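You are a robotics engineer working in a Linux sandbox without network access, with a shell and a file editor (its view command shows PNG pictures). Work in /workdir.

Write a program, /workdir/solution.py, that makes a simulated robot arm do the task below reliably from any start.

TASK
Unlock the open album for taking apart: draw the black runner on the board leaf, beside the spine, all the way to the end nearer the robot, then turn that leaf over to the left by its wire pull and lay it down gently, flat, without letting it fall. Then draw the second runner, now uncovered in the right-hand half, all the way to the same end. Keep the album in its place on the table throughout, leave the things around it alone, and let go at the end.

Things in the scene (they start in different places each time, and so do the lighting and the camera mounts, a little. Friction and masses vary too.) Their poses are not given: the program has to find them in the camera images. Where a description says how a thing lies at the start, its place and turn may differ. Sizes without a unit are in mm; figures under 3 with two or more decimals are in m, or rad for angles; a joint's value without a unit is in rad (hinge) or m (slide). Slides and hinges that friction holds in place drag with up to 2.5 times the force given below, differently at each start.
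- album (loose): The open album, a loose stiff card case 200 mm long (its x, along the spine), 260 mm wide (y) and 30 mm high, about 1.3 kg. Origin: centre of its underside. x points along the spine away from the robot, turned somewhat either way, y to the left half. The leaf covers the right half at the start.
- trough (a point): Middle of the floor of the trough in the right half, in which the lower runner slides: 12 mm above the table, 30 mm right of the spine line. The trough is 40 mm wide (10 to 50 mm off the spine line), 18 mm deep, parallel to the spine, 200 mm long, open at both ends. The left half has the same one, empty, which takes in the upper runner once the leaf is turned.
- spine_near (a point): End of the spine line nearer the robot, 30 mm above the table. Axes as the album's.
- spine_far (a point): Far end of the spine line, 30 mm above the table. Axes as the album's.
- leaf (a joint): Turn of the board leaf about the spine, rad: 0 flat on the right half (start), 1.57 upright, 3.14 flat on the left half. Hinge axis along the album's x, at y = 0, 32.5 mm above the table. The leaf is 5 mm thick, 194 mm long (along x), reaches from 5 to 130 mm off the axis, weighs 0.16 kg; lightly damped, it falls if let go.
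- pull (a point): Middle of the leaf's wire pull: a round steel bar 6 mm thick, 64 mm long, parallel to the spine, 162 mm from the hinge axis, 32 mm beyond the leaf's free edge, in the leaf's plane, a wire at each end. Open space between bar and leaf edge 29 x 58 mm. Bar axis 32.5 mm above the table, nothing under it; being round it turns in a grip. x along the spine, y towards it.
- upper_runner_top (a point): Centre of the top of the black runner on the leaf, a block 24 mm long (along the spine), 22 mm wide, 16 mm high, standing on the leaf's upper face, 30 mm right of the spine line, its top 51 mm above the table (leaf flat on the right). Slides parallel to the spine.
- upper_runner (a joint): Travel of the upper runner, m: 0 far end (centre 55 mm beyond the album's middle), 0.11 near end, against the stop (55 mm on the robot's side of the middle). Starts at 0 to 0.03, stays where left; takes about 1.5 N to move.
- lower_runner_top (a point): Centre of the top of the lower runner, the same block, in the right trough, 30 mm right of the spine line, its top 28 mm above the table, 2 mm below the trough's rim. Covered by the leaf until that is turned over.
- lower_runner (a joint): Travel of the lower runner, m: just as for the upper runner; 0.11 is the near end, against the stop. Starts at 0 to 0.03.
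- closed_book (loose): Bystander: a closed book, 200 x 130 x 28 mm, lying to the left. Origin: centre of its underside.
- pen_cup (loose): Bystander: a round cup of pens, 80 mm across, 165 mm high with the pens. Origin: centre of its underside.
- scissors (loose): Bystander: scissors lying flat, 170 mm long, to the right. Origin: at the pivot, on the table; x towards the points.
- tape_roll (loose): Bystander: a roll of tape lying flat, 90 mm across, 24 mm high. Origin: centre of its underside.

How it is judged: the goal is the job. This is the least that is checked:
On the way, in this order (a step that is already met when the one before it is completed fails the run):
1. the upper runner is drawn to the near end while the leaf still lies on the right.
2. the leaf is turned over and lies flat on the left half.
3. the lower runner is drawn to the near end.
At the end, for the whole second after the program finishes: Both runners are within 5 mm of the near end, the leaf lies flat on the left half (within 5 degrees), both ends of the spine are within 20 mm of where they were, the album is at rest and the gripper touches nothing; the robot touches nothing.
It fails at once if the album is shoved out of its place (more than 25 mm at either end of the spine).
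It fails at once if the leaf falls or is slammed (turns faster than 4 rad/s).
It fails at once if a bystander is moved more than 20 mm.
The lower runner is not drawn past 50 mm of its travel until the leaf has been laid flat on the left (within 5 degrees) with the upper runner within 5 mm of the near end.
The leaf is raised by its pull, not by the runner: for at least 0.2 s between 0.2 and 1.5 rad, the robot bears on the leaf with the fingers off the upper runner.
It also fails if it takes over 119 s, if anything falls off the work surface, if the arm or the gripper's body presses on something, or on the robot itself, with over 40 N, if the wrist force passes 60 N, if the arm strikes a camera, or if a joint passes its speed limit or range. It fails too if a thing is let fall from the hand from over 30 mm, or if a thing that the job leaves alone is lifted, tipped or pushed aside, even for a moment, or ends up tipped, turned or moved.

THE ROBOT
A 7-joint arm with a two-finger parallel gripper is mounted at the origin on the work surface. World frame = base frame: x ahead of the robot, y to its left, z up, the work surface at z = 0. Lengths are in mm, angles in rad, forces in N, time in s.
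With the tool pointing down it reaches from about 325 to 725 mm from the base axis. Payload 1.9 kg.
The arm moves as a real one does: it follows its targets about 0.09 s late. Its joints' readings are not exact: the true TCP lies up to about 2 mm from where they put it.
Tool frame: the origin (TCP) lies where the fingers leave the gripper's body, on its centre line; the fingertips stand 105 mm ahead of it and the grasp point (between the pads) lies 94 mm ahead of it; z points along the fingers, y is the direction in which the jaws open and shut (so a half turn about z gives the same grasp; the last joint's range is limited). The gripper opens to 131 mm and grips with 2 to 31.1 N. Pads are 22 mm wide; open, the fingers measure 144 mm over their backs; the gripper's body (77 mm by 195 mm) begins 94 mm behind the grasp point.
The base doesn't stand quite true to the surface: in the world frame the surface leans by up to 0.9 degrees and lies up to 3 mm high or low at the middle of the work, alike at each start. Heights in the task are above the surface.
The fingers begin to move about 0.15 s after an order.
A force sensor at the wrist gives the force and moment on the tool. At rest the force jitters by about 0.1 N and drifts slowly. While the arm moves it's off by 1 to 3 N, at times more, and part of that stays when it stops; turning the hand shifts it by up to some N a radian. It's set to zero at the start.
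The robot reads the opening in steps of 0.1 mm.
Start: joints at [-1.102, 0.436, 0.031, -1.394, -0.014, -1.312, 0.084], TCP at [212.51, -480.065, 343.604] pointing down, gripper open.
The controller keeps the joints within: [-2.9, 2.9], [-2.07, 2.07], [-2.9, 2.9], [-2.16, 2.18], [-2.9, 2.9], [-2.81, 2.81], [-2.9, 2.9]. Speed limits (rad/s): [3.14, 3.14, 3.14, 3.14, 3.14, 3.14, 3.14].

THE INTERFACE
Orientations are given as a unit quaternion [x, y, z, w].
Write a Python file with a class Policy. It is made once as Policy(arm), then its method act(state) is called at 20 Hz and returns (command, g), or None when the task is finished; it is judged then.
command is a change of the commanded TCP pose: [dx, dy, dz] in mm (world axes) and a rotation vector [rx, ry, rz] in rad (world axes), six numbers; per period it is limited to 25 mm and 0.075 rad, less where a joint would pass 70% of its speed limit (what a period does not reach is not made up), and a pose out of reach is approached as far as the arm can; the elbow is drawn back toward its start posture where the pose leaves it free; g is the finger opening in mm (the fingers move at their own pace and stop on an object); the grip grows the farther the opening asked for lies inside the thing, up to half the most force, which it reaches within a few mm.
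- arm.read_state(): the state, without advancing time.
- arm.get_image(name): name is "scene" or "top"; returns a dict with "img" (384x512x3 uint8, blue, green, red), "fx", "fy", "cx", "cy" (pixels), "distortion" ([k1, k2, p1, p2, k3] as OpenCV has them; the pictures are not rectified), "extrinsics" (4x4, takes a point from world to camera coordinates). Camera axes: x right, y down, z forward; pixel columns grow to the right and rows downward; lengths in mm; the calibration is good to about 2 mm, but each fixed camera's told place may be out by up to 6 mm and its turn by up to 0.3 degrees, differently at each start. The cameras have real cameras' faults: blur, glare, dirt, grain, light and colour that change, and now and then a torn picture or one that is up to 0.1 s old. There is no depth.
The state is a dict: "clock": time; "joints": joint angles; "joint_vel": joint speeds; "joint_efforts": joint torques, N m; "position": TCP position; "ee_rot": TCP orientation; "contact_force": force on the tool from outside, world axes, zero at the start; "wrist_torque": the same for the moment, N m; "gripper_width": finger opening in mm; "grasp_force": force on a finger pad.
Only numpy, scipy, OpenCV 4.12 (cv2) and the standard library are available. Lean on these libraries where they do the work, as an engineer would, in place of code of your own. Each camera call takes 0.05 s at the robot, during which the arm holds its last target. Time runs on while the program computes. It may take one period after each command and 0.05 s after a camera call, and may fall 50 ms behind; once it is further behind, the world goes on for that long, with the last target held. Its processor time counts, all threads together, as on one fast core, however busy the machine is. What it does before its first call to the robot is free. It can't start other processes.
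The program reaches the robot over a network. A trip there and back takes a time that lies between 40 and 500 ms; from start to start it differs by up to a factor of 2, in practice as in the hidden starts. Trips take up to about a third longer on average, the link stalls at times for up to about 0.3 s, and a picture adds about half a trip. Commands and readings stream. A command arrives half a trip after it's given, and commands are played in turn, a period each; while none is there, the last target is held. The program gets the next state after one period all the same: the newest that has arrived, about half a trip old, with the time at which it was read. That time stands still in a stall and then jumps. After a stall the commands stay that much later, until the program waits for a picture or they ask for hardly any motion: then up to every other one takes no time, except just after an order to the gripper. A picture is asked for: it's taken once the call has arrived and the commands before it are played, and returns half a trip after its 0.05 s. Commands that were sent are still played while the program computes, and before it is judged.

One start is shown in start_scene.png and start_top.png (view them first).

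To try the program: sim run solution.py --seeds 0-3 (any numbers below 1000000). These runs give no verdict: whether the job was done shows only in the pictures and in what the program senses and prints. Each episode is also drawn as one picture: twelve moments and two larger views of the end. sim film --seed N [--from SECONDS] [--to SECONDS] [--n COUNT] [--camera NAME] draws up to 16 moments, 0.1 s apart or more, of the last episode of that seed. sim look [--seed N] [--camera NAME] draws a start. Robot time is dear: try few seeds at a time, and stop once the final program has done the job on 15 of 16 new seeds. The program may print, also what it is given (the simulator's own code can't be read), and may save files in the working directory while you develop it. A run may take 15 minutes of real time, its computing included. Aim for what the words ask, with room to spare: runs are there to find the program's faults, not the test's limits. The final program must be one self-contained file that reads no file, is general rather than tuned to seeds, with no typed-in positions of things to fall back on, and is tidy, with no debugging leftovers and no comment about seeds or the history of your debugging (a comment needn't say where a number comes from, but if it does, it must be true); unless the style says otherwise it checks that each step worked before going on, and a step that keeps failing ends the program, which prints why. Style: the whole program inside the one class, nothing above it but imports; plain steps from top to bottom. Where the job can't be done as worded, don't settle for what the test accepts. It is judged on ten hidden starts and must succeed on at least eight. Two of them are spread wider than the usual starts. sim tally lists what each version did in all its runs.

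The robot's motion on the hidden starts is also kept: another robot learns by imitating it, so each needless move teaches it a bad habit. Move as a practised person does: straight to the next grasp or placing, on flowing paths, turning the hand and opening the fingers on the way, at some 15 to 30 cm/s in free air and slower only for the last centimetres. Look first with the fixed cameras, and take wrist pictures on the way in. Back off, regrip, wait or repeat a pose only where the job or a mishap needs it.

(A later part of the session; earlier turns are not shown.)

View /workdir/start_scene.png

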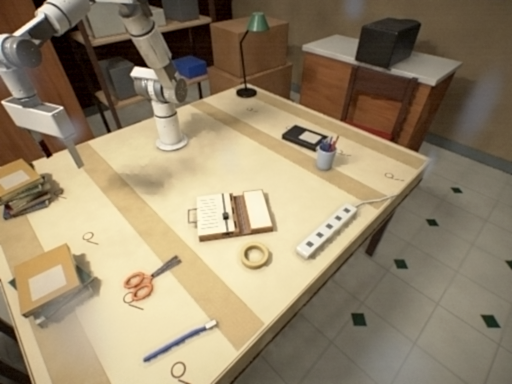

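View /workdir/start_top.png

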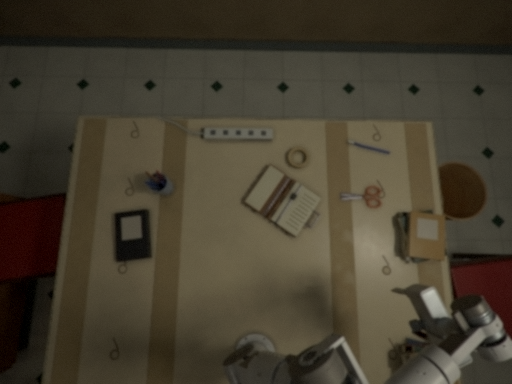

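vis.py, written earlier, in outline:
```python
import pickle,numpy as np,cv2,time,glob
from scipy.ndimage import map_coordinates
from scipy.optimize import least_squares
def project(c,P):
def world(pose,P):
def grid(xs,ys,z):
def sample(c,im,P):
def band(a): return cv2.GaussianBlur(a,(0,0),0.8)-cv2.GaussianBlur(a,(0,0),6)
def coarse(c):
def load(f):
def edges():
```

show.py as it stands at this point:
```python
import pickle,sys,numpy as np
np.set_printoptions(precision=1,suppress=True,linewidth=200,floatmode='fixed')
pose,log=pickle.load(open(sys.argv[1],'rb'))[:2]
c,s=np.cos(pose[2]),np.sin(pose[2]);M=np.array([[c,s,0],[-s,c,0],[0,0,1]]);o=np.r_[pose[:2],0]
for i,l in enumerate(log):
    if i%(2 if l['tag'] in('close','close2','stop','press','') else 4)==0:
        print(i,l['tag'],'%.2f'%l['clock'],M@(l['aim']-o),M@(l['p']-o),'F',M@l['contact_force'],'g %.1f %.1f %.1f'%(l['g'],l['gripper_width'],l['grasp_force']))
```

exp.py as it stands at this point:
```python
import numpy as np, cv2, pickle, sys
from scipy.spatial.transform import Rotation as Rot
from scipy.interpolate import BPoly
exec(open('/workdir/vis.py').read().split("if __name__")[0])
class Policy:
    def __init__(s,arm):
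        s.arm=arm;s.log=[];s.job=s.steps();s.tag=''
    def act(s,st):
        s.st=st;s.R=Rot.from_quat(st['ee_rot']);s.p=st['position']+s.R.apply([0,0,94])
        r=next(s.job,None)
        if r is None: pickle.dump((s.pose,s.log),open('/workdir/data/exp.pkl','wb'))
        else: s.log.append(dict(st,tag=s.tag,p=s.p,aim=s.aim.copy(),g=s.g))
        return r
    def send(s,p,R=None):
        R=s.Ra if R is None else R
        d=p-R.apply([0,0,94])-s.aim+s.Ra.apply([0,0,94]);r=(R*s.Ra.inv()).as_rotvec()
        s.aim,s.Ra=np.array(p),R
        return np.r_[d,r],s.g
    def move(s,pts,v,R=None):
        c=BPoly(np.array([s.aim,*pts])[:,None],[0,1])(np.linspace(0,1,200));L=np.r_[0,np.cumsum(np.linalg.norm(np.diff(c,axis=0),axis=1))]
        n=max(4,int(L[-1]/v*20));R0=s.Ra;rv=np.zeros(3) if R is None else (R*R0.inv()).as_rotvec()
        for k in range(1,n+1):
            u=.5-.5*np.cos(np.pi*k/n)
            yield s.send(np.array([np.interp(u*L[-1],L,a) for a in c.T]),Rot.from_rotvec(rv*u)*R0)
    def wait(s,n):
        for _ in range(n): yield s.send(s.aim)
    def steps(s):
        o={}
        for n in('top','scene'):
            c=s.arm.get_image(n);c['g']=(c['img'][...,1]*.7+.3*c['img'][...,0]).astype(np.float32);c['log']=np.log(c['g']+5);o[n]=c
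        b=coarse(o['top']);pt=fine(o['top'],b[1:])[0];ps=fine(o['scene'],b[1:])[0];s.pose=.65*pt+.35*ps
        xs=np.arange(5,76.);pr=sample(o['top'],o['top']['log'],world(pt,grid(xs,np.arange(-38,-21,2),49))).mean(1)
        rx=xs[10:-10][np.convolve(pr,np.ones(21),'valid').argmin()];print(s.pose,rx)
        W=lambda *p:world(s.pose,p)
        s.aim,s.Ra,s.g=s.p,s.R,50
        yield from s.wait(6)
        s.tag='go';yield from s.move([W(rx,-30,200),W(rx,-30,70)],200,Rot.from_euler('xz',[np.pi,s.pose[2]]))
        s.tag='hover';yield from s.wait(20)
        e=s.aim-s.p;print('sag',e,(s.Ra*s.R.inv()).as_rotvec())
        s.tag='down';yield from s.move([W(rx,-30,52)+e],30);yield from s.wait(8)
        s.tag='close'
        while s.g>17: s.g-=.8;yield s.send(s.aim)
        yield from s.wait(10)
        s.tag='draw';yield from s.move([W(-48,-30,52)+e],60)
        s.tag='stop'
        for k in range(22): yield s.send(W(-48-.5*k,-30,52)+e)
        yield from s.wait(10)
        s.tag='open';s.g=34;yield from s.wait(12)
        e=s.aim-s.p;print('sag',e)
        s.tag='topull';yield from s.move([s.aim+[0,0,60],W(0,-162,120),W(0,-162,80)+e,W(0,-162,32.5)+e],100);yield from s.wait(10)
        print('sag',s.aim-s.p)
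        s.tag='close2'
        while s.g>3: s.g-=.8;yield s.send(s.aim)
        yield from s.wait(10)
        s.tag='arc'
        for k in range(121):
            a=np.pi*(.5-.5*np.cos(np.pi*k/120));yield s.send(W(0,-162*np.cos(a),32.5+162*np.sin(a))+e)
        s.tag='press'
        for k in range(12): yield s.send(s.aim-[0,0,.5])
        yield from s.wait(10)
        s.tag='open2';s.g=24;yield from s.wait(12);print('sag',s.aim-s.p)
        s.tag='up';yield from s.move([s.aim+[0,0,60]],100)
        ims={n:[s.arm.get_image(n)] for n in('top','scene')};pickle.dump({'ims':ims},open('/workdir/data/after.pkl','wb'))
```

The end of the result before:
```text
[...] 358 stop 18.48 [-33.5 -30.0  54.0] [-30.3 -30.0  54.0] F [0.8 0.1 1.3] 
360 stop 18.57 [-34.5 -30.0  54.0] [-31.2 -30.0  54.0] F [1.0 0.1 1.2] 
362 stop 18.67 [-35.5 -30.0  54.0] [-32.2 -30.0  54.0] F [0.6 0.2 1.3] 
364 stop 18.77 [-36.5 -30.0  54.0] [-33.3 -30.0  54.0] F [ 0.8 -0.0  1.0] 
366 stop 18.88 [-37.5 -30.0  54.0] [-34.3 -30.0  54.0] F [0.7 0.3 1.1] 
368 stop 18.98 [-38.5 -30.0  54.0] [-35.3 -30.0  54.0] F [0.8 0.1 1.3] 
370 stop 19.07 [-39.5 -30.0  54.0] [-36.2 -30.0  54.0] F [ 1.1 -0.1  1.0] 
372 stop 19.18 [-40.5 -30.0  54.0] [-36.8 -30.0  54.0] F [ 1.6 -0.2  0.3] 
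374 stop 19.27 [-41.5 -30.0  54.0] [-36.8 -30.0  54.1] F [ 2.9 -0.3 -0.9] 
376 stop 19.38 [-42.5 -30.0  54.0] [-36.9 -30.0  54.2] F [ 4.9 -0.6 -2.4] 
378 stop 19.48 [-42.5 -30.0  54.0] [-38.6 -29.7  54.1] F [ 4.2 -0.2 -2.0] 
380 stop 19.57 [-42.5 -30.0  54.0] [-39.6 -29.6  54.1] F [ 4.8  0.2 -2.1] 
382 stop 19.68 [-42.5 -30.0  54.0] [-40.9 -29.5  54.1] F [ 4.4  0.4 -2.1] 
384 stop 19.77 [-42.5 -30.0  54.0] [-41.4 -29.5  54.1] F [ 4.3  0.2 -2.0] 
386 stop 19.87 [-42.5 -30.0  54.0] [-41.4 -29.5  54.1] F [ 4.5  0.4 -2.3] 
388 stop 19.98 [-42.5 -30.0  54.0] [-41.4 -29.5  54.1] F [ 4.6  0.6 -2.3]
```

```bash
cd /workdir; mkdir -p looks; for s in $(seq 100 147); do f=$(sim look --seed $s --camera top | awk '{print $2}'); mv $f looks/$s.png; done
cat > lk.py <<'E'
from vis import *
c=load('data/s5.pkl')['top'];T=[]
for f in sorted(glob.glob('looks/*.png')):
    im=cv2.imread(f);sh=im.shape;im=cv2.resize(im,(512,384),interpolation=cv2.INTER_AREA)
    c['g']=(im[...,1]*.7+.3*im[...,0]).astype(np.float32);c['log']=np.log(c['g']+5)
    b=coarse(c);p=fine(c,b[1:])[0];print(f,sh,round(b[0],2),p[:2].round(),np.degrees(p[2]).round())
    t=sample(c,im,world(p,grid(np.arange(300,-200,-3),np.arange(480,-300,-3),35))).astype(float)
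    t=np.clip(t*240/np.percentile(t,99),0,255).astype(np.uint8)
    cv2.rectangle(t,(int((480-260)/3),int((300-38)/3)),(int((480-65)/3),int(338/3)),(0,0,255));cv2.putText(t,f[6:9],(200,160),0,.5,(0,0,0));T.append(t)
cv2.imwrite('pics/l.png',np.vstack([np.hstack(T[i:i+6]) for i in range(0,48,6)]))
E
python3 lk.py
```

View /workdir/pics/l.png

```text
looks/100.png (384, 512, 3) 0.76 [535.  -3.] -35.0
looks/101.png (384, 512, 3) 0.78 [568.  69.] 29.0
looks/102.png (384, 512, 3) 0.74 [602. -14.] -4.0
looks/103.png (384, 512, 3) 0.66 [567. -80.] -8.0
looks/104.png (384, 512, 3) 0.76 [559. -38.] -23.0
looks/105.png (384, 512, 3) 0.65 [602.  31.] -10.0
looks/106.png (384, 512, 3) 0.74 [ 609. -105.] 16.0
looks/107.png (384, 512, 3) 0.8 [574. -85.] -3.0
looks/108.png (384, 512, 3) 0.68 [572. 101.] 3.0
looks/109.png (384, 512, 3) 0.8 [618.  18.] -27.0
looks/110.png (384, 512, 3) 0.73 [579.  -6.] 14.0
looks/111.png (384, 512, 3) 0.77 [ 567. -125.] -20.0
looks/112.png (384, 512, 3) 0.67 [536.  27.] -43.0
looks/113.png (384, 512, 3) 0.82 [523. -81.] 26.0
looks/114.png (384, 512, 3) 0.67 [ 566. -191.] -25.0
looks/115.png (384, 512, 3) 0.66 [541.  54.] 1.0
looks/116.png (384, 512, 3) 0.68 [508.  12.] 34.0
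looks/117.png (384, 512, 3) 0.75 [494. -11.] -19.0
looks/118.png (384, 512, 3) 0.74 [586.  82.] -21.0
looks/119.png (384, 512, 3) 0.77 [575.  41.] -6.0
looks/120.png (384, 512, 3) 0.77 [580. -41.] 4.0
looks/121.png (384, 512, 3) 0.75 [556.   3.] 15.0
looks/122.png (384, 512, 3) 0.75 [ 575. -100.] -19.0
looks/123.png (384, 512, 3) 0.6 [ 597. -123.] -2.0
looks/124.png (384, 512, 3) 0.78 [616.  11.] 22.0
looks/125.png (384, 512, 3) 0.66 [527.  86.] -13.0
looks/126.png (384, 512, 3) 0.76 [512.  49.] 33.0
looks/127.png (384, 512, 3) 0.66 [ 561. -107.] 9.0
looks/128.png (384, 512, 3) 0.79 [ 623. -120.] 3.0
looks/129.png (384, 512, 3) 0.8 [ 524. -138.] 6.0
looks/130.png (384, 512, 3) 0.7 [595. -48.] -3.0
looks/131.png (384, 512, 3) 0.8 [629.  66.] -25.0
looks/132.png (384, 512, 3) 0.74 [565.  18.] 8.0
looks/133.png (384, 512, 3) 0.7 [511. -60.] 0.0
looks/134.png (384, 512, 3) 0.75 [535. 107.] 23.0
looks/135.png (384, 512, 3) 0.72 [571.  79.] 36.0
looks/136.png (384, 512, 3) 0.72 [ 533. -106.] -5.0
looks/137.png (384, 512, 3) 0.76 [549.  56.] 28.0
looks/138.png (384, 512, 3) 0.71 [549. 125.] 19.0
looks/139.png (384, 512, 3) 0.66 [ 583. -103.] -7.0
looks/140.png (384, 512, 3) 0.69 [606. -22.] -26.0
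looks/141.png (384, 512, 3) 0.71 [586. -36.] -1.0
looks/142.png (384, 512, 3) 0.65 [553.  27.] 43.0
looks/143.png (384, 512, 3) 0.75 [508. 128.] 4.0
looks/144.png (384, 512, 3) 0.73 [532.  -2.] 7.0
looks/145.png (384, 512, 3) 0.75 [512.  35.] 11.0
looks/146.png (384, 512, 3) 0.69 [ 510. -116.] -9.0
looks/147.png (384, 512, 3) 0.78 [531.  90.] 22.0
```

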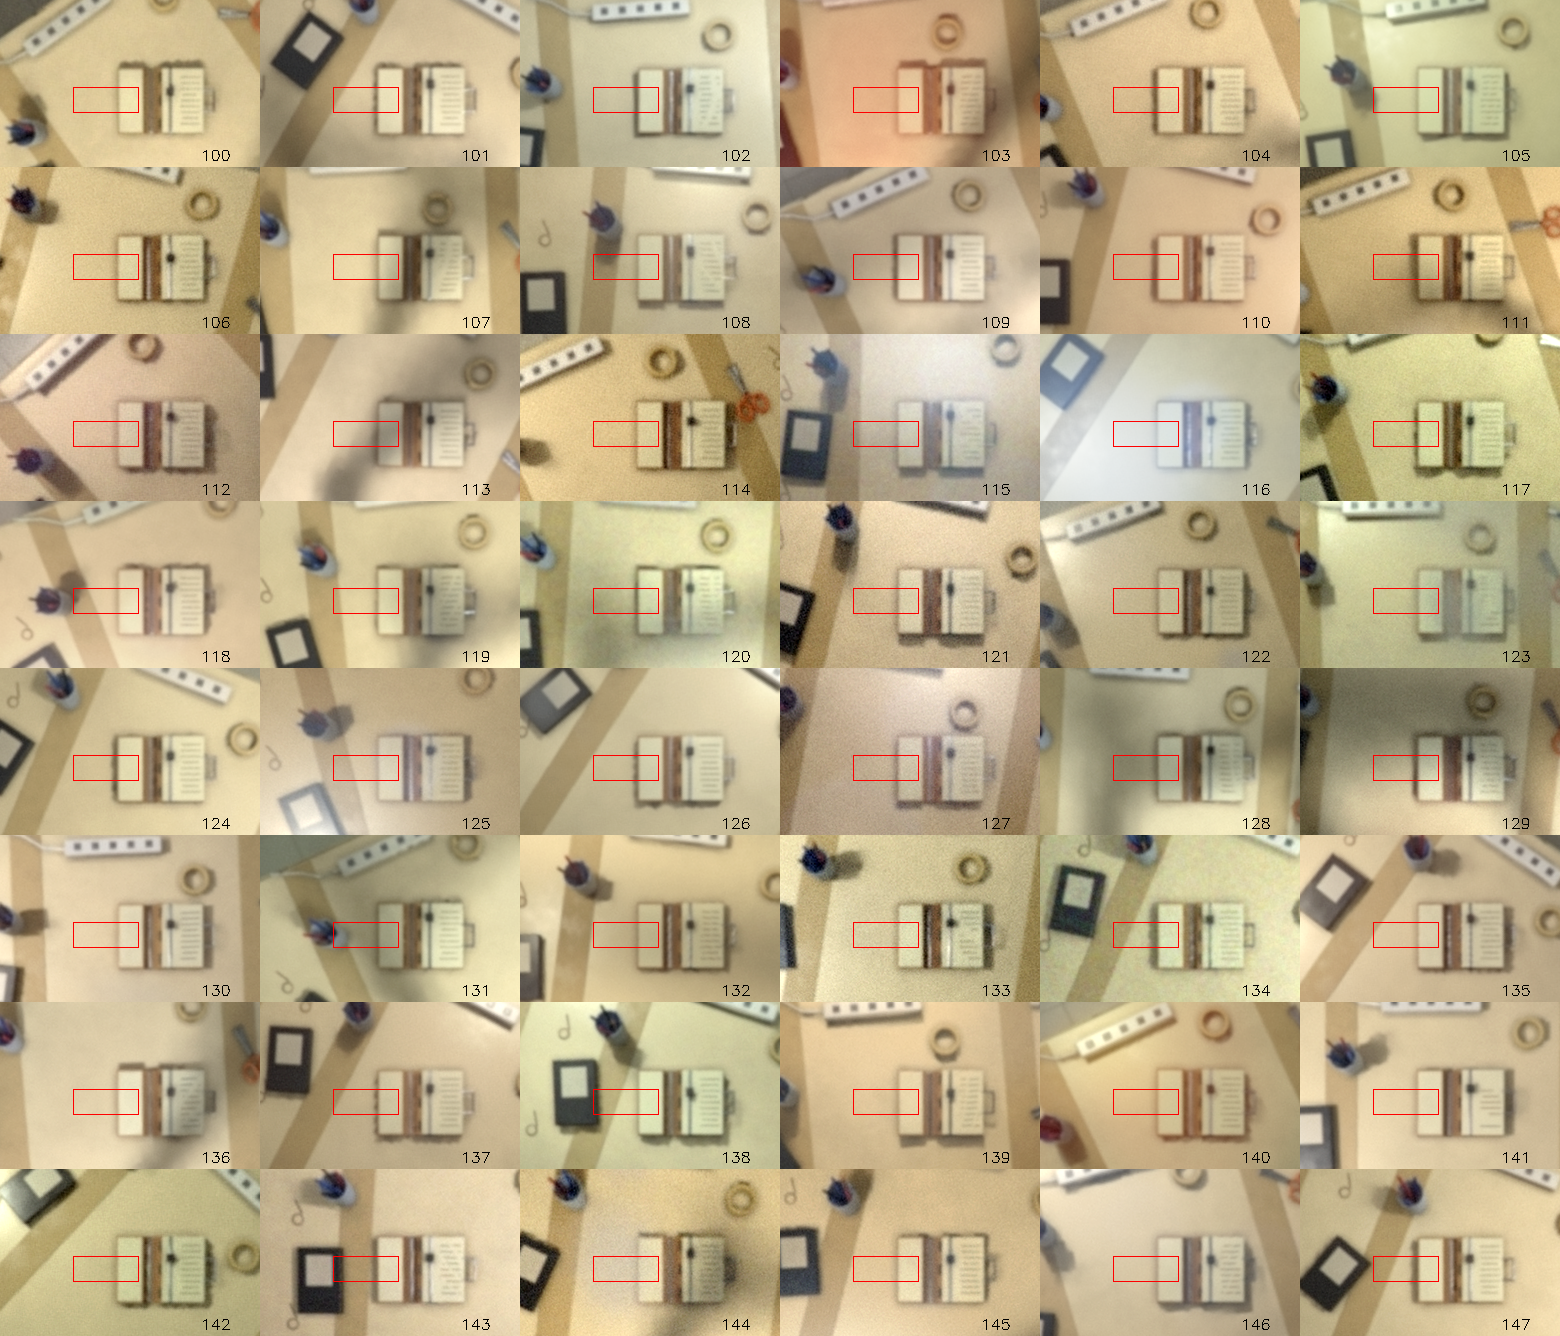

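```bash
cd /workdir; python3 - <<'E'
s=open('exp.py').read()
s=s[:s.index("        o={}\n")]+'''        s.pose=np.zeros(3);s.Ra=Rot.from_quat(s.st['ee_rot']*[1,1,0,0]);s.aim=np.array([212.51,-480.065,343.604-94]);s.g=4
        yield from s.move([np.array([700,0,195.])],300,Rot.from_euler('x',np.pi))
        for p in ([720,0,195.],[740,0,60.],[790,0,60.]):
            for k,c in enumerate(s.move([np.array(p)],60)):
                yield c
            yield from s.wait(9);print(s.aim,s.p.round(1),s.st['joints'].round(2),s.R.apply([0,0,1]).round(3))
'''
open('exp3.py','w').write(s)
E
sim run exp3.py --seeds 2
```

```text
seed 2: ran (8.34 s)
  peaks (forces smoothed over 0.04 s; joint_speed as a share of its limit): {'wrist_N': 1.78, 'joint_speed': 0.69}
  printed:
    [720.   0. 195.] [719.8  -0.  194.1] [-0.08  0.95  0.45 -0.62 -0.36 -1.62  0.17] [-0.001 -0.    -1.   ]
    [740.   0.  60.] [740.1  -0.   60.3] [-0.04  1.1   0.3  -0.68 -0.27 -1.38  0.15] [ 0. -0. -1.]
    [790.   0.  60.] [ 7.803e+02 -5.000e-01  5.560e+01] [-0.12  1.28  1.03 -0.32 -0.97 -1.69  0.15] [-0.006 -0.001 -1.   ]
seed 2 drawn, picture: /workdir/pics/film_10_2.png
1 run
```

```bash
cd /workdir; cat > solution.py <<'E'
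import cv2
import numpy as np
from scipy.interpolate import BPoly, interp1d
from scipy.optimize import least_squares
from scipy.spatial.transform import Rotation, Slerp


class Policy:
    """Draws the upper runner, turns the leaf over by its pull, draws the lower runner.

    The cameras place the album to within some millimetres; touch does the rest.
    Each step is a generator of commands. Positions are those of the grasp point,
    in mm in the album's frame, unless they are said to be in the world frame.
    """

    # The robot and its table
    PERIOD = 0.05
    START_TCP = (212.51, -480.065, 343.604)  # the commanded pose that the first command changes
    GRASP = (0.0, 0.0, 94.0)                 # grasp point in the tool frame
    TIP = 11.0                               # fingertips beyond the grasp point
    TABLE = (0.0097, 0.0036, -4.3)           # world z = a x + b y + c, measured by touch

    # The album's build
    RUNNER_Y = -30.0
    RUNNER_END = 55.0                        # a runner's centre travels from +55 to -55
    UPPER_TOP, LOWER_TOP = 51.0, 28.0
    HINGE_Z = 32.5
    PULL_RADIUS = 162.0
    BAR = 6.0

    # The hand's part
    HOOK = 18.0                              # from a runner's centre to the fingers bearing on it
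    BITE = 8.0                               # fingertips below a runner's top
    HOOK_OPENING, PULL_OPENING, RELEASE_OPENING = 4.0, 28.0, 20.0
    LEAN = np.radians(30)                    # keeps the gripper's body off things left of the album
    FREE, TURN, DRAW, NEAR, CREEP = 280.0, 150.0, 100.0, 30.0, 10.0  # mm/s
    ACCEL = 500.0                            # mm/s^2

    def __init__(self, arm):
        self.arm = arm
        self.state = None
        self.readings = []                   # (grasp point, force), in the world frame
        self.steps = self.job()

    def act(self, state):
        if self.state is None or state["clock"] > self.state["clock"]:
            point = state["position"] + Rotation.from_quat(state["ee_rot"]).apply(self.GRASP)
            self.readings.append((point, state["contact_force"]))
        self.state = state
        try:
            return next(self.steps, None)
        except RuntimeError as reason:
            print("Stopped:", reason)
            return None

    # ------------------------------------------------------------------ the steps

    def job(self):
        views = self.look(turned=False)
        self.place_album(views)
        self.aim_turn = Rotation.from_quat(self.state["ee_rot"] * np.array([1, 1, 0, 0]))
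        self.aim = self.START_TCP + self.aim_turn.apply(self.GRASP)
        self.opening, self.speed = self.HOOK_OPENING, 0.0

        yield from self.draw_runner(self.UPPER_TOP, self.find_runner(views, self.UPPER_TOP, nearest=20))
        yield from self.grip_pull()
        yield from self.turn_leaf()
        yield from self.draw_runner(self.LOWER_TOP, None)
        yield from self.follow(self.curve(*self.way_out(), self.target() + (15, 0, 85)), self.FREE)
        print("Done: both runners are drawn and the leaf lies on the left.")

    def draw_runner(self, top, runner):
        """Hook the shut fingers behind a runner and draw it against its stop.

        runner is its x as seen, or None to sweep the whole travel, up to where the last stop was felt.
        """
        name = "upper" if top == self.UPPER_TOP else "lower"
        y, z = self.RUNNER_Y, top - self.BITE + self.TIP
        stop = self.HOOK - self.RUNNER_END
        for _ in range(3):
            behind = self.HOOK + (self.RUNNER_END + 8 if runner is None else runner + 14)
            if not (yield from self.reach_down((behind, y, z), self.BITE + 3, self.HOOK_OPENING)):
                self.shift_album((6, 0, 0))
                continue

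            # Where the runner is met tells where its stop is.
            if runner is not None:
                free = np.median(self.forces(6)[:, 0])
                if (yield from self.follow(self.curve((behind - 40, y, z)), self.NEAR, run_on=True,
                                           until=lambda: self.forces(3)[:, 0].min() > free + 0.9
                                           and self.points(3)[0, 0] < behind - 2)):
                    self.shift_album((self.points(3)[0, 0] + 1 - self.HOOK - runner, 0, 0))

            if (yield from self.follow(self.curve((stop - 11, y, z)), self.DRAW, slow=(17, self.CREEP),
                                       until=lambda: self.points()[0, 0] < stop + 6 and self.rise()[0] > 1.5)):
                self.shift_album((self.points()[0, 0] - 1 - stop, 0, 0))
                return

            # No stop was felt: move out of the cameras' way and see where the runner is.
            yield from self.follow(self.curve(*self.way_out(), (-60, 200, 230)), self.FREE)
            views = self.look(turned=name == "lower")
            self.place_album(views)
            runner = self.find_runner(views, top, nearest=-60)
            if runner < 3 - self.RUNNER_END:
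                return
        raise RuntimeError(f"the {name} runner does not come to the near end")

    def grip_pull(self):
        """Straddle the bar and shut slowly, moving over to it as soon as one finger touches."""
        for aside in (0, -7, 7):
            place = np.array([0, aside - self.PULL_RADIUS, self.HINGE_Z - 1])
            if not (yield from self.reach_down(place, self.TIP + 6, self.PULL_OPENING)):
                continue
            centred = False
            for _ in range(70):
                width, grip = self.state["gripper_width"], self.state["grasp_force"]
                if grip > 10 or self.rise()[2] > 6:
                    break
                if not centred and grip > 0.25 and abs(self.rise()[1]) > 0.6:
                    place[1] = self.points()[0, 1] + np.sign(self.rise()[1]) * max(width - self.BAR, 0) / 2
                    centred = True
                self.opening = max(self.opening - (1.6 if centred else 0.9), 0.0)
                yield self.command(self.target() + np.clip(place - self.target(), -1.6, 1.6))
            if self.holds_bar():
                self.shift_album((0, self.points()[0, 1] + self.PULL_RADIUS, 0))
                return
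            yield from self.release(self.PULL_OPENING)
        raise RuntimeError("the fingers do not get hold of the pull")

    def turn_leaf(self):
        """Carry the bar round the hinge, letting it turn in the grip, until the leaf is felt to lie."""
        angles = np.linspace(0, np.pi + 9 / self.PULL_RADIUS, 600)
        arc = np.c_[0 * angles, 1 - np.cos(angles), np.sin(angles)] * self.PULL_RADIUS + self.target()

        def lies():
            return self.points()[0, 1] > 0 and self.points()[0, 2] < arc[0, 2] + 7 and self.rise()[2] > 3

        yield from self.follow(arc, self.TURN, slow=(15, self.CREEP), lean=self.LEAN, turning=(0.3, 0.95),
                               until=lambda: lies() or not self.holds_bar()
                               or np.linalg.norm(self.forces()) > 30)
        if not self.holds_bar():
            raise RuntimeError("the pull slipped out of the fingers")
        if not (yield from self.hold(0.7, until=lies)):
            raise RuntimeError("the leaf does not come to lie flat on the left half")
        self.shift_album((0, self.points()[0, 1] - self.PULL_RADIUS, 0))
        yield from self.release(self.RELEASE_OPENING)

    def release(self, opening):
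        """Ease off whatever the hand presses on, and open the fingers."""
        self.opening = opening
        yield from self.follow(self.curve(self.points()[0]), self.FREE)
        if not (yield from self.hold(2.0, until=lambda: self.state["gripper_width"] > self.BAR + 3)):
            raise RuntimeError("the fingers do not open")

    # ------------------------------------------------------------------ moving

    def reach_down(self, place, slow_part, opening):
        """Swing over to a place and come down on it upright; False if the fingers land on something."""
        place = np.array(place, float)
        above = place + (0, 0, 70)
        path = self.curve(*self.way_out(), above + (0, 0, 20), above, above - (0, 0, 30), place)
        blocked = yield from self.follow(path, self.FREE, slow=(slow_part, self.NEAR), opening=opening,
                                         until=lambda: self.rise()[2] > 7
                                         and np.linalg.norm(self.points()[0] - place) < 30)
        return not blocked

    def way_out(self):
        """Control points that back the fingers off and out of the album, or keep a raised hand high."""
        here = self.target()
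        if here[2] > 100:
            return []
        back = (self.axes.inv() * self.aim_turn).apply((0, 0, -1))
        return [here + 12 * back + (10, 0, 0), here + 70 * back + (10, 0, 0)]

    def curve(self, *controls):
        """Bezier curve from the present target to the last control point."""
        return BPoly(np.array([self.target(), *controls], float)[:, None], [0, 1])(np.linspace(0, 1, 400))

    def follow(self, path, speed, slow=None, run_on=False, lean=0.0, turning=(0.1, 0.8), opening=None, until=None):
        """Run along a path, turning the hand to its lean; True if until() cut the move short.

        slow is (length, speed) of the path's last part, run_on leaves the hand moving at the end,
        turning is the share of the path over which the hand turns, opening is ordered after 35 mm.
        """
        along = np.r_[0, np.cumsum(np.linalg.norm(np.diff(path, axis=0), axis=1) + 1e-9)]
        left = along[-1] - along
        speeds = np.minimum(speed, np.sqrt(self.speed ** 2 + 2 * self.ACCEL * along))
        if slow:
            speeds = np.minimum(speeds, np.sqrt(slow[1] ** 2 + self.ACCEL * np.maximum(left - slow[0], 0)))
        if not run_on:
            speeds = np.minimum(speeds, np.sqrt(2 * self.ACCEL * left))
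        times = np.r_[0, np.cumsum(2 * np.diff(along) / (speeds[1:] + speeds[:-1]))]
        turned = (1 - np.cos(np.interp(along / along[-1], turning, (0, np.pi)))) / 2
        course = interp1d(times, np.c_[path, along, speeds, turned], axis=0)
        goal = self.axes * Rotation.from_euler("x", np.pi + lean)
        turn = Slerp([0, 1], Rotation.concatenate([self.aim_turn, goal]))

        for time in np.linspace(0, times[-1], int(times[-1] / self.PERIOD) + 2)[1:]:
            if until and until():
                return True
            *point, gone, pace, share = course(time)
            self.speed = pace if run_on else 0.0
            if opening is not None and gone > 35:
                self.opening = opening
            yield self.command(point, turn(np.clip(share, 0, 1)))
        return False

    def hold(self, seconds, until):
        """Stay put until a condition is met; False if it is not met in time."""
        for _ in range(round(seconds / self.PERIOD)):
            if until():
                return True
            yield self.command(self.target())
        return False

    def command(self, point, turn=None):
        """The command that takes the grasp point to a point, and the hand to a turn in the world frame."""
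        aim = self.origin + self.axes.apply(point)
        turn = self.aim_turn if turn is None else turn
        move = aim - turn.apply(self.GRASP) - (self.aim - self.aim_turn.apply(self.GRASP))
        spin = (turn * self.aim_turn.inv()).as_rotvec()
        self.aim, self.aim_turn = aim, turn
        return np.r_[move, spin], self.opening

    def target(self):
        return self.axes.inv().apply(self.aim - self.origin)

    # ------------------------------------------------------------------ feeling

    def points(self, count=1):
        """The last measured grasp points, oldest first."""
        return self.axes.inv().apply([point - self.origin for point, _ in self.readings[-count:]])

    def forces(self, count=1):
        """The last measured forces on the hand, oldest first."""
        return self.axes.inv().apply([force for _, force in self.readings[-count:]])

    def rise(self):
        """How far the force stands above its level of the last second, which takes out the sensor's drift."""
        return self.forces(2).mean(axis=0) - np.median(self.forces(20), axis=0)

    def holds_bar(self):
        return abs(self.state["gripper_width"] - self.BAR) < 2.5

    def shift_album(self, offset):
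        """Correct where the album is believed to be."""
        self.origin = self.origin + self.axes.apply(offset)

    # ------------------------------------------------------------------ seeing

    def look(self, turned):
        """A picture from each camera, with the album's pose (world x, y, yaw) as that camera sees it."""
        for _ in range(5):
            views = [dict(self.arm.get_image(name)) for name in ("top", "scene")]
            for view in views:
                view["grey"] = view["img"] @ np.float32([0.3, 0.7, 0.0]) + 5  # without red the brown case is darker
            # With its leaf turned over, the album looks as it did before, but half a turn round.
            half_turn = np.pi if turned else 0.0
            likeness, rough = self.search_album(views[0], half_turn)
            for view in views:
                pose, view["fit"] = self.fit_pages(view, rough)
                view["pose"] = pose - (0, 0, half_turn)
            apart = views[0]["pose"] - views[1]["pose"]
            if (likeness > 0.4 and views[0]["fit"] > 0.6 and views[1]["fit"] > 0.4
                    and np.hypot(*apart[:2]) < 25 and abs(apart[2]) < 0.025):
                return views
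        raise RuntimeError("the album is not to be found in the pictures")

    def search_album(self, view, about):
        """Match a sketch of the album over the table, at yaws around a given one: (likeness, pose)."""
        def detail(image):
            return cv2.GaussianBlur(image, (0, 0), 0.8) - cv2.GaussianBlur(image, (0, 0), 6)

        xs, ys, span = np.arange(150, 950, 4), np.arange(-480, 480, 4), np.arange(-160, 161, 4)
        plan = detail(np.log(self.sample(view, (0, 0, 0), self.grid(xs, ys, self.HINGE_Z))))
        across, ahead = np.meshgrid(span, span)
        found = []
        for yaw in about + np.radians(np.arange(-75, 76, 3)):
            x = ahead * np.cos(yaw) + across * np.sin(yaw)
            y = across * np.cos(yaw) - ahead * np.sin(yaw)
            sketch = np.zeros(x.shape, np.float32)
            sketch[(abs(x) < 102) & (abs(y) < 133)] = -1.0                                # case
            sketch[(abs(x) < 97) & ((abs(y - 90) < 37) | (abs(y + 67.5) < 62.5))] = 0.2   # page and leaf
            sketch[(abs(x) < 97) & (abs(y - self.RUNNER_Y) < 3)] = -0.3                   # rail
            scores = cv2.matchTemplate(plan, detail(sketch), cv2.TM_CCOEFF_NORMED)
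            _, likeness, _, (column, row) = cv2.minMaxLoc(scores)
            found.append((likeness, (xs[row] - span[0], ys[column] - span[0], yaw)))
        return max(found)

    def fit_pages(self, view, pose):
        """Fit the outlines of the leaf and the open page: (pose, share of the outlines that was found)."""
        spots, normals = [], []
        for right, left, half, z in ((-130, -4, 96.5, 35), (52.5, 126, 95, 30.5)):
            for x in np.linspace(-88, 88, 16):
                spots += [(x, right, z), (x, left, z)]
                normals += [(0, -1, 0), (0, 1, 0)]
            for y in np.arange(right + 8, left - 7, 10):
                spots += [(-half, y, z), (half, y, z)]
                normals += [(-1, 0, 0), (1, 0, 0)]
        spots, normals = np.array(spots), np.array(normals)
        sideways = np.cross(normals, (0, 0, 1))
        # How each spot moves outward with x, y, yaw and the swelling of bright areas by blur.
        effect = np.c_[normals[:, :2], np.cross(spots, normals)[:, 2], np.ones(len(spots))]

        for reach in (16, 8, 6):
            steps = np.arange(-reach - 2, reach + 2.1, 0.5)
            lines = spots[:, None] + normals[:, None] * steps[:, None]
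            light = sum(self.sample(view, pose, lines + side * sideways[:, None]) for side in (-4, 0, 4))
            drop = (light[:, :-8] - light[:, 8:]) / light.max(axis=1, keepdims=True)
            edge, weight = steps[4:-4][drop.argmax(axis=1)], np.clip(drop.max(axis=1) / 0.15, 0, 1)
            change = least_squares(lambda c: (effect @ c - edge) * weight, np.zeros(4),
                                   loss="soft_l1", f_scale=0.7, x_scale=(1, 1, 0.01, 1)).x
            origin, axes = self.frame(pose)
            pose = np.r_[(origin + axes.apply((*change[:2], 0)))[:2], pose[2] + change[2]]
        return pose, np.mean(abs(effect @ change - edge) < 2)

    def place_album(self, views):
        """Put the album's frame at the spot on the table nearest to both cameras' lines of sight."""
        weights = []
        for view in views:
            sight = self.frame(view["pose"])[0] - np.linalg.inv(view["extrinsics"])[:3, 3]
            weights.append(np.eye(2) - np.outer(sight[:2], sight[:2]) / (sight @ sight))
        place = np.linalg.solve(sum(weights), sum(w @ view["pose"][:2] for w, view in zip(weights, views)))
        yaw = np.average([view["pose"][2] for view in views], weights=[view["fit"] ** 3 for view in views])
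        self.origin, self.axes = self.frame((*place, yaw))

    def find_runner(self, views, top, nearest):
        """The x of the darkest runner-sized patch on the rail, from nearest to the far end."""
        xs = np.arange(nearest - 11, self.RUNNER_END + 16)
        strip = self.grid(xs, self.RUNNER_Y + np.arange(-9, 10, 2), top - 6)
        light = sum(np.log(self.sample(view, view["pose"], strip)).mean(axis=1) for view in views)
        return xs[11 + np.convolve(light, np.ones(23), "valid").argmin()]

    def sample(self, view, pose, points):
        """Brightness of a picture at a 2-D array of points, given in the frame of an album at a pose."""
        origin, axes = self.frame(pose)
        extrinsics = np.asarray(view["extrinsics"])
        seen = (points @ axes.as_matrix().T + origin) @ extrinsics[:3, :3].T + extrinsics[:3, 3]
        lens = np.array([[view["fx"], 0, view["cx"]], [0, view["fy"], view["cy"]], [0, 0, 1]])
        pixels, _ = cv2.projectPoints(seen.reshape(-1, 3), np.zeros(3), np.zeros(3), lens,
                                      np.asarray(view["distortion"], float))
        pixels = pixels.reshape(*points.shape[:2], 2).astype(np.float32)
        return np.maximum(cv2.remap(view["grey"], pixels, None, cv2.INTER_CUBIC, borderMode=cv2.BORDER_REPLICATE), 1)

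    def frame(self, pose):
        """World origin and axes of a thing that lies on the table at a pose (x, y, yaw)."""
        (x, y, yaw), (a, b, c) = pose, self.TABLE
        return np.array([x, y, a * x + b * y + c]), Rotation.from_rotvec((b, -a, 0)) * Rotation.from_euler("z", yaw)

    @staticmethod
    def grid(xs, ys, z):
        return np.stack(np.broadcast_arrays(xs[:, None], ys[None, :], float(z)), axis=-1)
E
cat > devtail.py <<'E'

Base=Policy
import pickle,sys,time as _t
class Policy(Base):
    def __init__(s,arm):
        super().__init__(arm);s.log=[];s.looks=[];s.tag='';s.o0=None
    def look(s,turned):
        v=super().look(turned);s.looks.append(v)
        print('look',[(np.round(k['pose'][:2],1).tolist(),round(float(np.degrees(k['pose'][2])),2),round(float(k['fit']),2)) for k in v]);return v
    def find_runner(s,*a,**k):
        r=super().find_runner(*a,**k);print('runner',r);return r
    def shift_album(s,o):
        print('  %.1f %s:%d shift'%(s.state['clock'],sys._getframe(1).f_code.co_name,sys._getframe(1).f_lineno),np.round(o,1));super().shift_album(o)
    def job(s):
        yield from super().job()
        s.tdone=s.state['clock'];print('time',s.tdone)
        if AUDIT:
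            yield from s.follow(s.curve(s.target()+(0,0,150),s.axes.inv().apply(np.array([300,-400,250])-s.origin)),300)
            v=s.look(True);s.find_runner(v,28,nearest=-62)
            for a,b in zip(s.looks[0],v):
                (oa,ra),(ob,rb)=s.frame(a['pose']),s.frame(b['pose'])
                print('moved',np.round(ra.inv().apply(ob-oa)[:2],1),round(np.degrees(b['pose'][2]-a['pose'][2]),1))
    def act(s,st):
        r=super().act(st)
        if r is None:
            pickle.dump((s.log,s.looks),open('/workdir/data/run_%d_%d.pkl'%tuple(s.looks[0][0]['pose'][:2]),'wb'))
            pk={}
            for l in s.log: pk[l['tag'].split('/')[0]]=max(pk.get(l['tag'].split('/')[0],0),round(float(np.linalg.norm(l['F'])),1))
            print(pk);return r
        if s.o0 is None: s.o0,s.a0=s.origin,s.axes.inv()
        g=s.steps;t=[]
        while g is not None: t.append('%s%d'%(g.gi_code.co_name[:4],g.gi_frame.f_lineno));g=g.gi_yieldfrom
        s.log.append(dict(t=st['clock'],tag='/'.join(t[1:3]),aim=s.a0.apply(s.aim-s.o0),p=s.a0.apply(s.readings[-1][0]-s.o0),F=s.a0.apply(st['contact_force']),g=s.opening,w=st['gripper_width'],gf=st['grasp_force'],q=st['joints']))
        return r
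E
cat > mk.sh <<'E'
(cat solution.py; echo "AUDIT=${1:-True}"; cat devtail.py) > dev.py
E
cat > show.py <<'E'
import pickle,sys,numpy as np
np.set_printoptions(precision=1,suppress=True,linewidth=200,floatmode='fixed')
log,_=pickle.load(open(sys.argv[1],'rb'));a,b,k=map(float,sys.argv[2:5])
for i,l in enumerate(log):
    if a<=l['t']<=b and i%k==0: print('%.2f'%l['t'],l['tag'].split('/')[-1],l['aim'],l['p'],'F',l['F'],'g %.1f %.1f %.1f'%(l['g'],l['w'],l['gf']))
E
cat > off.py <<'E'
import pickle,glob,time,numpy as np
from solution import Policy
for f in sorted(glob.glob('data/s?.pkl'))+['data/after.pkl']:
    d=pickle.load(open(f,'rb'))
    for k in range(len(d['ims']['top'])):
        class A:
            def get_image(s,n): return d['ims'][n][k]
        p=Policy(A());t=time.process_time();tu='after' in f
        try: v=p.look(tu)
        except RuntimeError as e: print(f,k,e);continue
        p.place_album(v);top=28 if tu else 51
        print(f,[(x['pose'][:2].round(1).tolist(),np.degrees(x['pose'][2]).round(2).item(),x['fit'].round(2).item()) for x in v],p.origin.round(1),[int(p.find_runner(w,top,-60)) for w in (v,v[:1],v[1:])],round(time.process_time()-t,2))
E
python3 off.py; sh mk.sh; sim run dev.py --seeds 0-1
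```

```text
data/s0.pkl [([517.4, 82.5], 18.17, 0.97), ([506.3, 87.4], 17.82, 0.83)] [513.4  83.4   1. ] [30, 30, 30] 0.11
data/s0.pkl [([517.6, 82.6], 18.19, 0.95), ([506.2, 87.2], 17.99, 0.79)] [513.5  83.4   1. ] [30, 30, 30] 0.1
data/s0.pkl [([517.6, 82.4], 18.16, 0.98), ([506.7, 87.4], 17.9, 0.76)] [513.6  83.4   1. ] [30, 29, 30] 0.11
data/s1.pkl [([544.5, 26.9], -5.94, 0.99), ([553.4, 15.0], -5.99, 0.95)] [547.   22.8   1.1] [48, 45, 50] 0.11
data/s1.pkl [([544.7, 26.7], -5.86, 0.99), ([553.4, 15.0], -5.99, 0.93)] [547.2  22.7   1.1] [48, 45, 50] 0.11
data/s1.pkl [([544.7, 26.7], -5.81, 1.0), ([553.4, 15.0], -5.9, 0.92)] [547.1  22.7   1.1] [48, 45, 50] 0.11
data/s2.pkl [([519.8, 14.7], -26.8, 0.93), ([515.3, 16.3], -27.06, 0.87)] [518.2  15.    0.8] [39, 37, 42] 0.1
data/s2.pkl [([520.0, 14.8], -26.92, 0.95), ([515.4, 16.1], -27.05, 0.88)] [518.3  14.9   0.8] [39, 37, 41] 0.1
data/s2.pkl [([520.0, 14.8], -26.88, 0.94), ([515.3, 16.2], -27.12, 0.85)] [518.3  15.    0.8] [39, 37, 41] 0.08
data/s3.pkl [([561.8, -76.9], -18.36, 0.98), ([565.9, -76.5], -18.36, 0.96)] [563.5 -76.4   0.9] [54, 53, 55] 0.08
data/s3.pkl [([561.8, -76.7], -18.33, 0.98), ([565.9, -76.6], -18.43, 0.96)] [563.5 -76.4   0.9] [54, 53, 55] 0.08
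data/s3.pkl [([561.8, -76.8], -18.32, 0.97), ([565.9, -76.5], -18.43, 0.96)] [563.5 -76.4   0.9] [54, 53, 55] 0.08
data/s4.pkl [([561.5, 110.4], -10.7, 0.94), ([559.5, 113.5], -10.16, 0.83)] [561.  111.4   1.5] [39, 37, 40] 0.08
data/s4.pkl [([561.4, 110.4], -10.66, 0.91), ([559.8, 113.3], -10.15, 0.8)] [561.  111.4   1.5] [39, 37, 40] 0.09
data/s4.pkl [([561.5, 110.4], -10.55, 0.91), ([559.4, 113.3], -10.21, 0.83)] [560.9 111.4   1.5] [39, 37, 40] 0.09
data/s5.pkl [([559.8, 33.3], -22.82, 1.0), ([561.6, 29.6], -22.79, 0.85)] [560.2  31.9   1.2] [56, 53, 57] 0.1
data/s5.pkl [([559.8, 33.3], -22.78, 0.97), ([561.6, 29.4], -22.83, 0.82)] [560.2  31.9   1.2] [56, 53, 57] 0.11
data/s5.pkl [([559.8, 33.6], -22.76, 0.99), ([561.6, 29.4], -22.83, 0.83)] [560.2  32.    1.2] [56, 53, 57] 0.1
data/after.pkl [([529.2, 33.4], -5.46, 0.91), ([538.6, 21.0], -5.25, 0.79)] [531.8  29.2   1. ] [48, 45, 50] 0.1
seed 0: ran (26.62 s, 0.07 s of it while the program computed)
  peaks (forces smoothed over 0.04 s; joint_speed as a share of its limit): {'wrist_N': 22.7, 'joint_speed': 0.63}
  printed:
    look [([517.5, 82.5], 18.17, 0.97), ([506.8, 87.5], 17.84, 0.74)]
    runner 29.0
      5.2 draw_runner:92 shift [4.1 0.  0. ]
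      7.3 draw_runner:96 shift [-3.9  0.   0. ]
      11.1 grip_pull:125 shift [ 0.  -0.3  0. ]
      15.9 turn_leaf:145 shift [0.  1.5 0. ]
      21.2 draw_runner:96 shift [-4.8  0.   0. ]
    Done: both runners are drawn and the leaf lies on the left.
    time 22.0917
    look [([496.6, 114.6], 17.12, 0.92), ([483.0, 121.8], 17.94, 0.57)]
    runner -53.0
    moved [-9.9 37.1] -1.1
    moved [-12.2  39.9] 0.1
    {'job65': 8.1, 'job66': 8.7, 'job67': 22.4, 'job68': 24.7, 'job69': 7.4, 'foll205': 9.9}
seed 1: ran (40.93 s, 0.18 s of it while the program computed)
  peaks (forces smoothed over 0.04 s; joint_speed as a share of its limit): {'wrist_N': 40.05, 'joint_speed': 0.64}
  printed:
    look [([544.6, 26.6], -5.81, 0.99), ([553.5, 15.1], -6.02, 0.94)]
    runner 48.0
      5.0 draw_runner:92 shift [3.9 0.  0. ]
      7.0 draw_runner:96 shift [0. 0. 0.]
      10.6 grip_pull:125 shift [ 0. -4.  0.]
      15.0 turn_leaf:145 shift [ 0.  -0.4  0. ]
    look [([496.2, -88.8], 8.04, 1.0), ([505.7, -101.1], 8.32, 0.95)]
    runner 45.0
      26.3 draw_runner:92 shift [13.  0.  0.]
    look [([403.3, -105.8], 10.84, 0.88), ([413.0, -117.6], 11.13, 0.92)]
    runner 45.0
      34.4 draw_runner:92 shift [12.5  0.   0. ]
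    look [([308.8, -126.8], 12.18, 0.88), ([318.5, -138.5], 12.52, 0.89)]
    runner 46.0
    Stopped: the lower runner does not come to the near end
    {'job65': 5.4, 'job66': 7.2, 'job67': 13.7, 'job68': 40.3}
seed 0 drawn, picture: /workdir/pics/film_12_0.png
seed 1 drawn, picture: /workdir/pics/film_12_1.png
2 run
```

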